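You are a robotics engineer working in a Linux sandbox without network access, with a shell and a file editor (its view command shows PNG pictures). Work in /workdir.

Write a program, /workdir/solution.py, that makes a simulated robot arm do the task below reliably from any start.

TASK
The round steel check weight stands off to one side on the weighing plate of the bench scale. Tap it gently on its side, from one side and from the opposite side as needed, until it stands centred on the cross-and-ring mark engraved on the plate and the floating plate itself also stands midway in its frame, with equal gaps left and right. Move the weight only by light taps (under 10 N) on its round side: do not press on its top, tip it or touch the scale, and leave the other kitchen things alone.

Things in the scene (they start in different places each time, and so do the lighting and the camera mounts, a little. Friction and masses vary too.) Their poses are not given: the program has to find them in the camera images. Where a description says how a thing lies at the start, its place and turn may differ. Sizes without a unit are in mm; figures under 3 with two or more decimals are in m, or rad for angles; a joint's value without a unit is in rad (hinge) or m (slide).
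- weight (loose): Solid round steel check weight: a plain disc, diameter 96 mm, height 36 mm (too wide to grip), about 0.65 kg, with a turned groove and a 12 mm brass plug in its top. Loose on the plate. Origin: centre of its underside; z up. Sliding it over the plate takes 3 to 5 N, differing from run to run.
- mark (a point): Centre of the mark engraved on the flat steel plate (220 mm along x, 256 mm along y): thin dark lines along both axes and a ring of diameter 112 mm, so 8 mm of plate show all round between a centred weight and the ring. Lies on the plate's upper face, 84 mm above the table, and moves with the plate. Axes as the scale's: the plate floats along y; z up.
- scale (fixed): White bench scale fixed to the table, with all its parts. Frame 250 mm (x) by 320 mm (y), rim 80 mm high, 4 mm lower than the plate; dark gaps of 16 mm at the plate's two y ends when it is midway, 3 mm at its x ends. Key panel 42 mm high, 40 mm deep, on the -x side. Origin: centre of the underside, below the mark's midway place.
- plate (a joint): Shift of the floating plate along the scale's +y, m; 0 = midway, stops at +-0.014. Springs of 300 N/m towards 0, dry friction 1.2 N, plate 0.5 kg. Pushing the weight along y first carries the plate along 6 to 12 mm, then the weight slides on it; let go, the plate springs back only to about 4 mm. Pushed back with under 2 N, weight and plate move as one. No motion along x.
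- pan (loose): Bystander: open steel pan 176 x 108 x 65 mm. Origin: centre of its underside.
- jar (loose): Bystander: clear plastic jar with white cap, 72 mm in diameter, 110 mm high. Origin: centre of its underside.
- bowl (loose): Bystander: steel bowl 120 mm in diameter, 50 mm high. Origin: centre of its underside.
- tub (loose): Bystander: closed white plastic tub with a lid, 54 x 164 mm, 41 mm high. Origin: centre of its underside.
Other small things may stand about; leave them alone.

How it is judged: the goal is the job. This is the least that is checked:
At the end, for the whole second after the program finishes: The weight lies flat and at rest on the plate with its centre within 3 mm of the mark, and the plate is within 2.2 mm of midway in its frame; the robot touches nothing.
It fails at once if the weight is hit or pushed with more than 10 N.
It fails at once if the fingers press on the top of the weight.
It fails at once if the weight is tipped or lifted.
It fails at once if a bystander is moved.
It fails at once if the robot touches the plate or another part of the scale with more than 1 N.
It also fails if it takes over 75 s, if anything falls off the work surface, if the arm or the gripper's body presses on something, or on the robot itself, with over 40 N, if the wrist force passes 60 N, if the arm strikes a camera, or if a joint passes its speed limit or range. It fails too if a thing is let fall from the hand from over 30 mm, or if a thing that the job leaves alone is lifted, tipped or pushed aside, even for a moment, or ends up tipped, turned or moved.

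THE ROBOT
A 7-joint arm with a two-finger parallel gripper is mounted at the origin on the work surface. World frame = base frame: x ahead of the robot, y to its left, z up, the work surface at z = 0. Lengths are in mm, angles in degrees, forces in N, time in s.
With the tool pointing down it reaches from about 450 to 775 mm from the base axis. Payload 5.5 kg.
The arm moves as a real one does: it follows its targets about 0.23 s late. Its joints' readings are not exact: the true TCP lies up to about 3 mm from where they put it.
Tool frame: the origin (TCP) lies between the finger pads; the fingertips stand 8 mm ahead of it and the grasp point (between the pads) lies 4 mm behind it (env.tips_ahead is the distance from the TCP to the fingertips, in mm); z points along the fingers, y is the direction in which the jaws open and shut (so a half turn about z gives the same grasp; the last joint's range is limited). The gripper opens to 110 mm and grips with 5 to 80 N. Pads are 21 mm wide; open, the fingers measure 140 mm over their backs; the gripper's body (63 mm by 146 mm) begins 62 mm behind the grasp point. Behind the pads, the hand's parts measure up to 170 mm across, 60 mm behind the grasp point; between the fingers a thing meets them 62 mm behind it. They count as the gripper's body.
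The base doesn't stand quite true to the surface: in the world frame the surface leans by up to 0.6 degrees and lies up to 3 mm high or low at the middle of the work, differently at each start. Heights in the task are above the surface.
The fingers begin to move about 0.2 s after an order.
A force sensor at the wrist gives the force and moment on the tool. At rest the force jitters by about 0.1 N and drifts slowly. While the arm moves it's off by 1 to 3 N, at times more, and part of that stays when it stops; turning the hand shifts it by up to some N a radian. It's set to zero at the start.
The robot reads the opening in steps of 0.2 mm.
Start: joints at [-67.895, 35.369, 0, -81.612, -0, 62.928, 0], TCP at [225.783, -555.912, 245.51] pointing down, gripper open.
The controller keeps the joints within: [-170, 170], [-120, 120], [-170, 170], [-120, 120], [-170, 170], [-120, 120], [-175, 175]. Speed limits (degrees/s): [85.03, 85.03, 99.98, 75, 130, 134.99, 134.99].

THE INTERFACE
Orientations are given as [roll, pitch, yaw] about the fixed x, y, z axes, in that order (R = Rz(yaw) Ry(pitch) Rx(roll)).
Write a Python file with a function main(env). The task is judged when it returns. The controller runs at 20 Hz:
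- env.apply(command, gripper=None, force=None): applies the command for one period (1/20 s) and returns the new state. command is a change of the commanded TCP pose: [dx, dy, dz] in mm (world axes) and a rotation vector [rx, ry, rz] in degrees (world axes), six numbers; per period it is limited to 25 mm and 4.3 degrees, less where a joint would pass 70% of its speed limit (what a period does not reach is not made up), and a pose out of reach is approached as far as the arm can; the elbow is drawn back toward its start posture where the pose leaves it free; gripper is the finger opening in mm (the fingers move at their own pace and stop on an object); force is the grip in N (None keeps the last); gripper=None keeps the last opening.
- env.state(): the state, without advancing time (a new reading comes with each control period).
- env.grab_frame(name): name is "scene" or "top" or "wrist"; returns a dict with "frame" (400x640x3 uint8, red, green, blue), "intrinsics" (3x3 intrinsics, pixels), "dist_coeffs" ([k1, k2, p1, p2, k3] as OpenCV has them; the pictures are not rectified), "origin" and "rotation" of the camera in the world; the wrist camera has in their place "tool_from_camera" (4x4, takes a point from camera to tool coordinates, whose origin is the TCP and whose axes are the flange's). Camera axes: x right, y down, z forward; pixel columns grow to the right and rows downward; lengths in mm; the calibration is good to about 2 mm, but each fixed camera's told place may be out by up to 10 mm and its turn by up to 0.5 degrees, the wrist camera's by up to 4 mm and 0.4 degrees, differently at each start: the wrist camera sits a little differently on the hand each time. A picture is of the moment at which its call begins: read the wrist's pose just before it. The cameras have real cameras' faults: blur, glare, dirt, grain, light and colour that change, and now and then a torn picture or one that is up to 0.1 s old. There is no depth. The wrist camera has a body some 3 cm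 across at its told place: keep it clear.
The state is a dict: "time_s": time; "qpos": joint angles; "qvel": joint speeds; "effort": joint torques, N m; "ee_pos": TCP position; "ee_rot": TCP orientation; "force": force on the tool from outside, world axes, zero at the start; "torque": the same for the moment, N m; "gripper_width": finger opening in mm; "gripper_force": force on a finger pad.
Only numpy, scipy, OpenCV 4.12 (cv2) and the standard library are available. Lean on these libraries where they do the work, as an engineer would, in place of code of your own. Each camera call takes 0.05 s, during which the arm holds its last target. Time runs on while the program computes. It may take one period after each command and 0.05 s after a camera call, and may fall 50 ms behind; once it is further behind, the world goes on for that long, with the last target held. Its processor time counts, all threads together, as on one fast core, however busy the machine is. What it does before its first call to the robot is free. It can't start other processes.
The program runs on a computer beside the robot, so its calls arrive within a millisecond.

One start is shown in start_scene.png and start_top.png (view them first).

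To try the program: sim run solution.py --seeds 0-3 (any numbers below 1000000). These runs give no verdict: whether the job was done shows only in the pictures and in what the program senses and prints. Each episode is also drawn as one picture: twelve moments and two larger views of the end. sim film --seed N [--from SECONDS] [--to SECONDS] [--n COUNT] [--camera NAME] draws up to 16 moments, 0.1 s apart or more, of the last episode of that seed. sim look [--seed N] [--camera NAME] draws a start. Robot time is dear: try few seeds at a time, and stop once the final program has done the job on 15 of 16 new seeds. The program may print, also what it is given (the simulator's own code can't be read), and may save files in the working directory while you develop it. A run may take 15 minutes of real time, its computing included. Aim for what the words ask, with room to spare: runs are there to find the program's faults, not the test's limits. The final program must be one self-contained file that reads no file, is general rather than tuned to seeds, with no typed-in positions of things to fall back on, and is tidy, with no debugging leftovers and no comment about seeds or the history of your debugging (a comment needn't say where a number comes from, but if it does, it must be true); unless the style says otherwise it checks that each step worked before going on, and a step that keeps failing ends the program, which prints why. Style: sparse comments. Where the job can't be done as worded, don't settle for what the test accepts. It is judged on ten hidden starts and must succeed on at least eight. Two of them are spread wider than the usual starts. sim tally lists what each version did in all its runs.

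View /workdir/start_scene.png

View /workdir/start_top.png

```bash
cd /workdir; ls -la; sim --help; nproc
```

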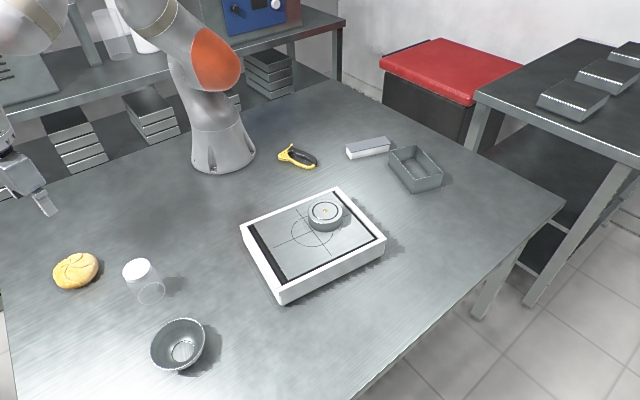

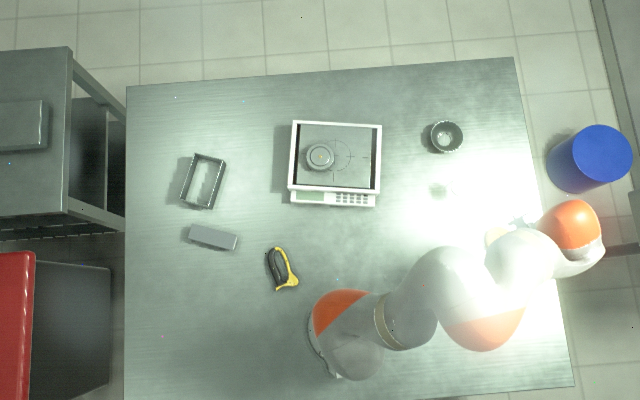

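```text
total 680
drwxr-xr-x  3 agent agent   4096 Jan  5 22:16 .
drwxr-xr-x 23 root  root    4096 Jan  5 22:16 ..
drwxr-xr-x  2 agent agent   4096 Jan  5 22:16 pics
-rw-r--r--  1 agent agent 329033 Jan  1  1970 start_scene.png
-rw-r--r--  1 agent agent 349317 Jan  1  1970 start_top.png
usage: sim [-h] {run,look,film,tally} ...

positional arguments:
  {run,look,film,tally}

options:
  -h, --help            show this help message and exit
4
```

```bash
cd /workdir; sim run --help; sim look --help; sim film --help; cat > probe.py <<'E'
import numpy as np, cv2, pickle, time
def main(env):
    np.set_printoptions(precision=3,suppress=True)
    print(env.state(), env.tips_ahead, [a for a in dir(env) if not a.startswith('_')])
    for n in ('scene','top','wrist'):
        f=env.grab_frame(n)
        print(n,{k:v for k,v in f.items() if k!='frame'})
E
sim run probe.py --seeds 0; for s in 1 2 3 4 5 6; do sim look --seed $s --camera top; done; sim look --seed 0 --camera wrist; ls pics
```

```text
usage: sim run [-h] [--seeds SEEDS] [--film] program

positional arguments:
  program

options:
  -h, --help     show this help message and exit
  --seeds SEEDS
  --film
usage: sim look [-h] [--seed SEED] [--camera CAMERA]

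options:
  -h, --help       show this help message and exit
  --seed SEED
  --camera CAMERA
usage: sim film [-h] [--seed SEED] [--from START] [--to STOP] [--n N]
                [--camera CAMERA]

options:
  -h, --help       show this help message and exit
  --seed SEED
  --from START
  --to STOP
  --n N
  --camera CAMERA
seed 0: ran (1.45 s)
  peaks (forces smoothed over 0.04 s; joint_speed as a share of its limit): {'wrist_N': 0.03, 'joint_speed': 0.0}
  printed:
    {'time_s': 0.0, 'qpos': array([-67.897,  35.368,   0.003, -81.612,   0.   ,  62.924,   0.003]), 'qvel': array([-0.223, -0.092, -0.175, -0.014,  0.105,  0.31 ,  0.037]), 'effort': array([ -0.118, -59.827,  -0.57 ,  24.79 ,  -0.658,  -0.013,   0.013]), 'ee_pos': array([ 225.802, -555.929,  245.521]), 'ee_rot': array([179.998,   0.096, 112.103]), 'force': array([0., 0., 0.]), 'torque': array([-0.001, -0.001, -0.002]), 'gripper_force': 0.0, 'gripper_width': 110.432} 8.0 ['Unreachable', 'apply', 'grab_frame', 'state', 'tips_ahead']
    scene {'intrinsics': array([[362.4  ,   0.   , 322.308],
           [  0.   , 361.933, 199.475],
           [  0.   ,   0.   ,   1.   ]]), 'dist_coeffs': array([-0.054,  0.061, -0.001, -0.   , -0.021]), 'origin': array([1125.513, -415.088,  815.768]), 'rotation': array([-132.818,   -0.45 ,   52.477])}
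    top {'intrinsics': array([[489.59,   0.  , 316.41],
           [  0.  , 489.59, 177.19],
           [  0.  ,   0.  ,   1.  ]]), 'dist_coeffs': array([0., 0., 0., 0., 0.]), 'origin': array([ 130.727,   51.921, 1747.803]), 'rotation': array([-167.074,    0.467,  -91.225])}
    wrist {'intrinsics': array([[278.111,   0.   , 319.5  ],
           [  0.   , 282.056, 199.5  ],
           [  0.   ,   0.   ,   1.   ]]), 'dist_coeffs': array([-0.043, -0.001,  0.   ,  0.   ,  0.   ]), 'tool_from_camera': array([[  -0.001,    0.946,    0.326,  -85.128],
           [  -1.   ,   -0.001,    0.001,  -18.933],
           [   0.001,   -0.326,    0.946, -127.995],
           [   0.   ,    0.   ,    0.   ,    1.   ]])}
1 run
picture: /workdir/pics/look_1.png
picture: /workdir/pics/look_2.png
picture: /workdir/pics/look_3.png
picture: /workdir/pics/look_4.png
picture: /workdir/pics/look_5.png
picture: /workdir/pics/look_6.png
picture: /workdir/pics/look_7.png
look_1.png
look_2.png
look_3.png
look_4.png
look_5.png
look_6.png
look_7.png
```

```bash
cd /workdir; python3 -c "
import cv2,numpy as np
I=[cv2.imread(f'pics/look_{i}.png') for i in range(1,7)]
print(I[0].shape)
cv2.imwrite('m.png',np.vstack([np.hstack(I[i:i+2]) for i in (0,2,4)]))"
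```

View /workdir/m.png

View /workdir/pics/look_7.png

```text
(400, 640, 3)
```

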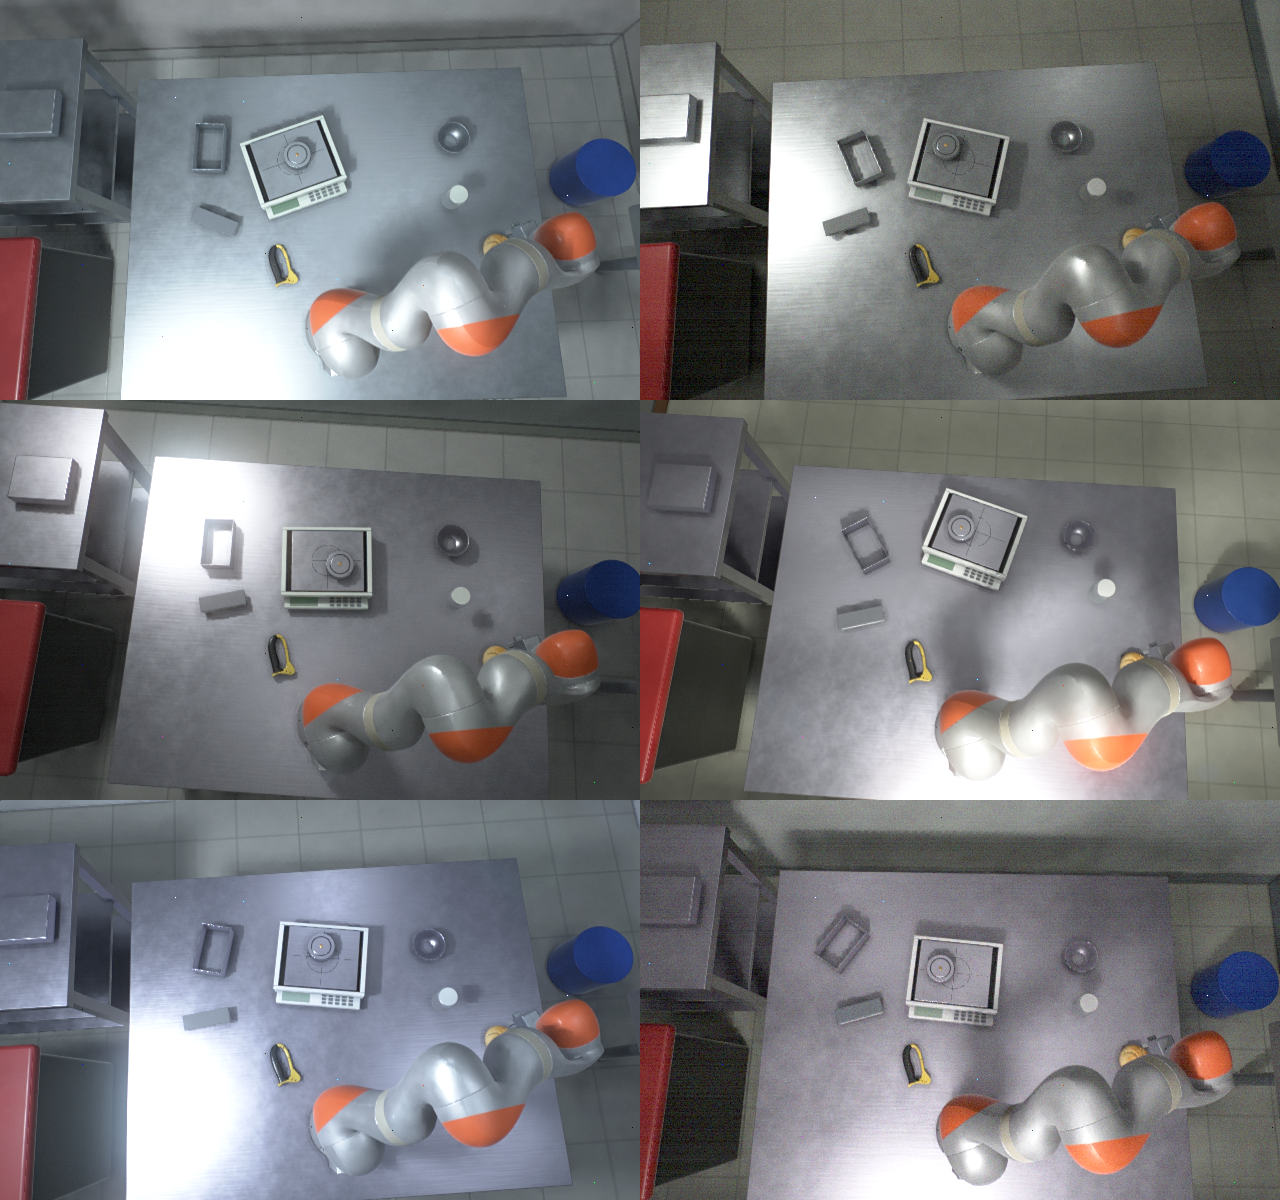

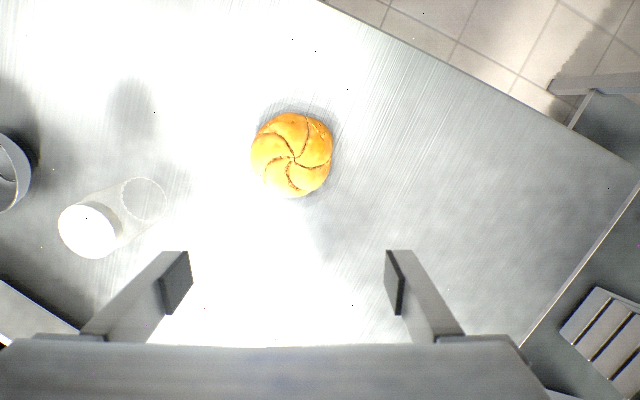

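```bash
cd /workdir; mkdir -p data; cat > probe.py <<'E'
import numpy as np, cv2, pickle, time
from scipy.spatial.transform import Rotation as Rot
def R_(e): return Rot.from_euler('xyz',e,degrees=True).as_matrix()
def proj(f,R,o,P):
    q=(P.reshape(-1,3)-o)@R; x=q[:,:2]/q[:,2:]; r=(x**2).sum(1,keepdims=True); k=f['dist_coeffs'];K=f['intrinsics']
    x=x*(1+k[0]*r+k[1]*r*r+k[4]*r**3)
    return (x*[K[0,0],K[1,1]]+K[:2,2]).reshape(P.shape[:-1]+(2,)).astype(np.float32)
def find(f):
    xs=np.arange(250,1000,3.);ys=np.arange(-500,500,3.)
    X,Y=np.meshgrid(xs,ys,indexing='ij')
    g=cv2.cvtColor(f['frame'],cv2.COLOR_RGB2GRAY).astype(np.float32)
    I=cv2.remap(g,proj(f,R_(f['rotation']),f['origin'],np.dstack([X,Y,X*0+82])),None,1,borderMode=1)
    I=I-cv2.GaussianBlur(I,(0,0),5)
    u=np.arange(-70,71)*3.;U,V=np.meshgrid(u,u,indexing='ij');best=(-1,)
    for a in np.radians(np.arange(-60,61,3)):
        x=abs(U*np.cos(a)+V*np.sin(a));y=abs(-U*np.sin(a)+V*np.cos(a))
        T=np.zeros(U.shape,np.float32);T[(x<125)&(y<160)]=1;T[(x<113)&(y<144)]=-1;T[(x<110)&(y<128)]=0
        T=cv2.GaussianBlur(T,(0,0),.8);T-=cv2.GaussianBlur(T,(0,0),5)
        _,m,_,l=cv2.minMaxLoc(cv2.matchTemplate(I,T,cv2.TM_CCOEFF_NORMED))
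        best=max(best,(m,xs[l[1]+70],ys[l[0]+70],np.degrees(a)))
    return best
def main(env):
    out=[]
    top=env.grab_frame('top');sc=env.grab_frame('scene');b=find(top);print(b,find(sc))
    s=env.state();cur=np.r_[s['ee_pos'],s['ee_rot'][2]]
    def go(t):
        nonlocal cur
        d=np.array(t)-cur;n=int(20*max(.6,np.linalg.norm(d[:3])/220,abs(d[3])/50))
        for w in np.diff((1-np.cos(np.linspace(0,np.pi,n+1)))/2): env.apply([*(d[:3]*w),0,0,d[3]*w],gripper=48)
        cur=np.array(t,float)
        for i in range(12): s=env.apply([0]*6)
        print(s['time_s'],np.round(s['ee_pos']-cur[:3],2),s['ee_rot'].round(2),s['qpos'].round(),s['force'].round(2))
        out.append((s,env.grab_frame('wrist')))
    _,x,y,a=b
    go([x,y,260,180+a]);go([x-50,y,150,180+a]);go([x,y-50,150,270+a]);go([x,y,260,270+a])
    pickle.dump((top,sc,b,out),open(f'data/p_{int(x)}_{int(y)}_{int(a)}.pkl','wb'))
E
sim run probe.py --seeds 0-5; python3 -c "
import cv2,numpy as np,pickle,glob
R=[]
for p in sorted(glob.glob('data/p_*')):
    o=pickle.load(open(p,'rb'))[3]; R.append(np.hstack([o[i][1]['frame'][...,::-1] for i in (0,2,3)]))
cv2.imwrite('m.png',np.vstack(R[:3]));cv2.imwrite('m2.png',np.vstack(R[3:]))"
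```

View /workdir/m.png

View /workdir/m2.png

```text
seed 0: ran (10.03 s, 0.08 s of it while the program computed)
  peaks (forces smoothed over 0.04 s; joint_speed as a share of its limit): {'wrist_N': 2.16, 'joint_speed': 0.54}
  printed:
    (0.8236902356147766, np.float64(619.0), np.float64(-35.0), np.float64(-21.0)) (0.48662617802619934, np.float64(607.0), np.float64(-29.0), np.float64(-21.0))
    3.7333 [-0.05 -0.11 -0.01] [-1.8000e+02  9.0000e-02  1.5899e+02] [ -9.  37.  10. -77.  -6.  67.  22.] [-1.24 -0.12 -0.19]
    4.9833 [ 0.16 -0.01  0.29] [-1.80e+02  9.00e-02  1.59e+02] [ -8.  39.   6. -91.  -5.  50.  21.] [-0.96 -0.08 -0.1 ]
    7.4333 [-0.02  0.02 -0.02] [ 1.7999e+02  9.0000e-02 -1.1104e+02] [-18.  46.  16. -80. -13.  56. -68.] [-1.33 -1.83 -0.1 ]
    8.6833 [ 0.04 -0.17 -0.32] [-1.80e+02  9.00e-02 -1.11e+02] [-10.  37.  11. -76.  -7.  67. -68.] [-1.33 -2.03 -0.21]
seed 1: ran (10.69 s, 0.09 s of it while the program computed)
  peaks (forces smoothed over 0.04 s; joint_speed as a share of its limit): {'wrist_N': 2.23, 'joint_speed': 0.55}
  printed:
    (0.8486316800117493, np.float64(571.0), np.float64(166.0), np.float64(18.0)) (0.6927453279495239, np.float64(589.0), np.float64(142.0), np.float64(18.0))
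    4.3917 [-0.08 -0.02 -0.04] [ 1.8000e+02  8.0000e-02 -1.6201e+02] [  6.  35.  16. -82. -10.  65.   5.] [ 0.1   1.27 -0.05]
    5.6417 [0.13 0.03 0.26] [-1.80e+02  9.00e-02 -1.62e+02] [ 11.  37.   9. -96.  -8.  48.   5.] [0.31 1.29 0.05]
    8.0917 [-0.04  0.04 -0.05] [ 1.800e+02  9.000e-02 -7.203e+01] [ -0.  42.  18. -89. -15.  52. -86.] [-0.91  1.5   0.25]
    9.3417 [ 0.02 -0.13 -0.33] [-1.8e+02  9.0e-02 -7.2e+01] [  8.  34.  13. -82.  -8.  65. -86.] [-1.05  1.46  0.03]
seed 2: ran (10.28 s, 0.08 s of it while the program computed)
  peaks (forces smoothed over 0.04 s; joint_speed as a share of its limit): {'wrist_N': 2.18, 'joint_speed': 0.54}
  printed:
    (0.8065680265426636, np.float64(586.0), np.float64(49.0), np.float64(-14.999999999999998)) (0.8483752012252808, np.float64(574.0), np.float64(52.0), np.float64(-14.999999999999998))
    3.9833 [-0.07 -0.07  0.  ] [1.8000e+02 9.0000e-02 1.6499e+02] [ -3.  33.  12. -83.  -7.  64.  25.] [-0.02  0.21  0.16]
    5.2333 [ 0.1  -0.02  0.27] [-1.8000e+02  9.0000e-02  1.6499e+02] [  0.  36.   7. -97.  -6.  47.  25.] [ 0.07  0.23 -0.03]
    7.6833 [-0.05  0.   -0.01] [ 1.8000e+02  9.0000e-02 -1.0504e+02] [-11.  42.  17. -88. -14.  52. -65.] [-0.54  0.29  0.02]
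    8.9333 [ 0.01 -0.15 -0.3 ] [-1.8000e+02  9.0000e-02 -1.0501e+02] [ -3.  34.  12. -83.  -7.  64. -65.] [-0.2   0.32 -0.11]
seed 3: ran (10.2 s, 0.1 s of it while the program computed)
  peaks (forces smoothed over 0.04 s; joint_speed as a share of its limit): {'wrist_N': 2.18, 'joint_speed': 0.54}
  printed:
    (0.8019472360610962, np.float64(556.0), np.float64(46.0), np.float64(3.0000000000000004)) (0.6246019005775452, np.float64(562.0), np.float64(49.0), np.float64(3.0000000000000004))
    3.9 [-0.07 -0.05 -0.03] [-1.80e+02  9.00e-02 -1.77e+02] [ -6.  30.  15. -89.  -8.  62.   8.] [-0.45 -0.03 -0.22]
    5.15 [0.12 0.01 0.26] [ 1.80e+02  9.00e-02 -1.77e+02] [  -1.   33.    9. -103.   -7.   44.    8.] [-0.24 -0.04 -0.33]
    7.6 [-0.04  0.02 -0.04] [ 1.7999e+02  9.0000e-02 -8.7040e+01] [-13.  39.  18. -94. -14.  49. -83.] [-0.6  -0.45 -0.2 ]
    8.85 [ 0.02 -0.12 -0.32] [-1.8e+02  9.0e-02 -8.7e+01] [ -5.  30.  13. -89.  -7.  62. -83.] [-0.51 -0.36 -0.32]
seed 4: ran (10.38 s, 0.08 s of it while the program computed)
  peaks (forces smoothed over 0.04 s; joint_speed as a share of its limit): {'wrist_N': 2.18, 'joint_speed': 0.55}
  printed:
    (0.7877954840660095, np.float64(679.0), np.float64(19.0), np.float64(-18.0)) (0.7515189051628113, np.float64(679.0), np.float64(25.0), np.float64(-18.0))
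    4.0833 [-0.04 -0.07  0.  ] [-1.80e+02  9.00e-02  1.62e+02] [ -3.  45.   9. -62.  -7.  73.  23.] [ 0.47 -0.16 -0.11]
    5.3333 [ 0.13 -0.01  0.27] [-1.80e+02  9.00e-02  1.62e+02] [ -1.  46.   5. -79.  -5.  55.  23.] [ 0.74 -0.3   0.08]
    7.7833 [-0.05  0.04 -0.02] [ 1.7999e+02  9.0000e-02 -1.0804e+02] [-10.  53.  14. -67. -13.  62. -67.] [ 1.17  0.45 -0.13]
    9.0333 [ 0.01 -0.16 -0.31] [-1.80e+02  9.00e-02 -1.08e+02] [ -3.  45.  10. -62.  -7.  73. -67.] [1.35 0.22 0.02]
seed 5: ran (10.17 s, 0.07 s of it while the program computed)
  peaks (forces smoothed over 0.04 s; joint_speed as a share of its limit): {'wrist_N': 2.21, 'joint_speed': 0.54}
  printed:
    (0.8032731413841248, np.float64(571.0), np.float64(37.0), np.float64(-9.0)) (0.6885302066802979, np.float64(577.0), np.float64(34.0), np.float64(-9.0))
    3.875 [-0.04 -0.05 -0.01] [-1.80e+02  9.00e-02  1.71e+02] [ -5.  32.  13. -86.  -8.  63.  18.] [-0.25 -0.62 -0.12]
    5.125 [0.16 0.05 0.28] [-1.8000e+02  9.0000e-02  1.7101e+02] [  -2.   35.    8. -100.   -6.   46.   18.] [-0.1  -0.24  0.13]
    7.575 [-0.01  0.04 -0.04] [ 1.7999e+02  9.0000e-02 -9.9030e+01] [-13.  41.  17. -91. -14.  51. -72.] [ 0.03 -0.95 -0.17]
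    8.825 [ 0.03 -0.12 -0.33] [ 1.800e+02  9.000e-02 -9.899e+01] [ -5.  32.  13. -86.  -7.  63. -72.] [ 0.13 -1.    0.09]
seed 0 drawn, picture: /workdir/pics/film_7_0.png
seed 1 drawn, picture: /workdir/pics/film_7_1.png
seed 2 drawn, picture: /workdir/pics/film_7_2.png
seed 3 drawn, picture: /workdir/pics/film_7_3.png
seed 4 drawn, picture: /workdir/pics/film_7_4.png
seed 5 drawn, picture: /workdir/pics/film_7_5.png
6 run
```

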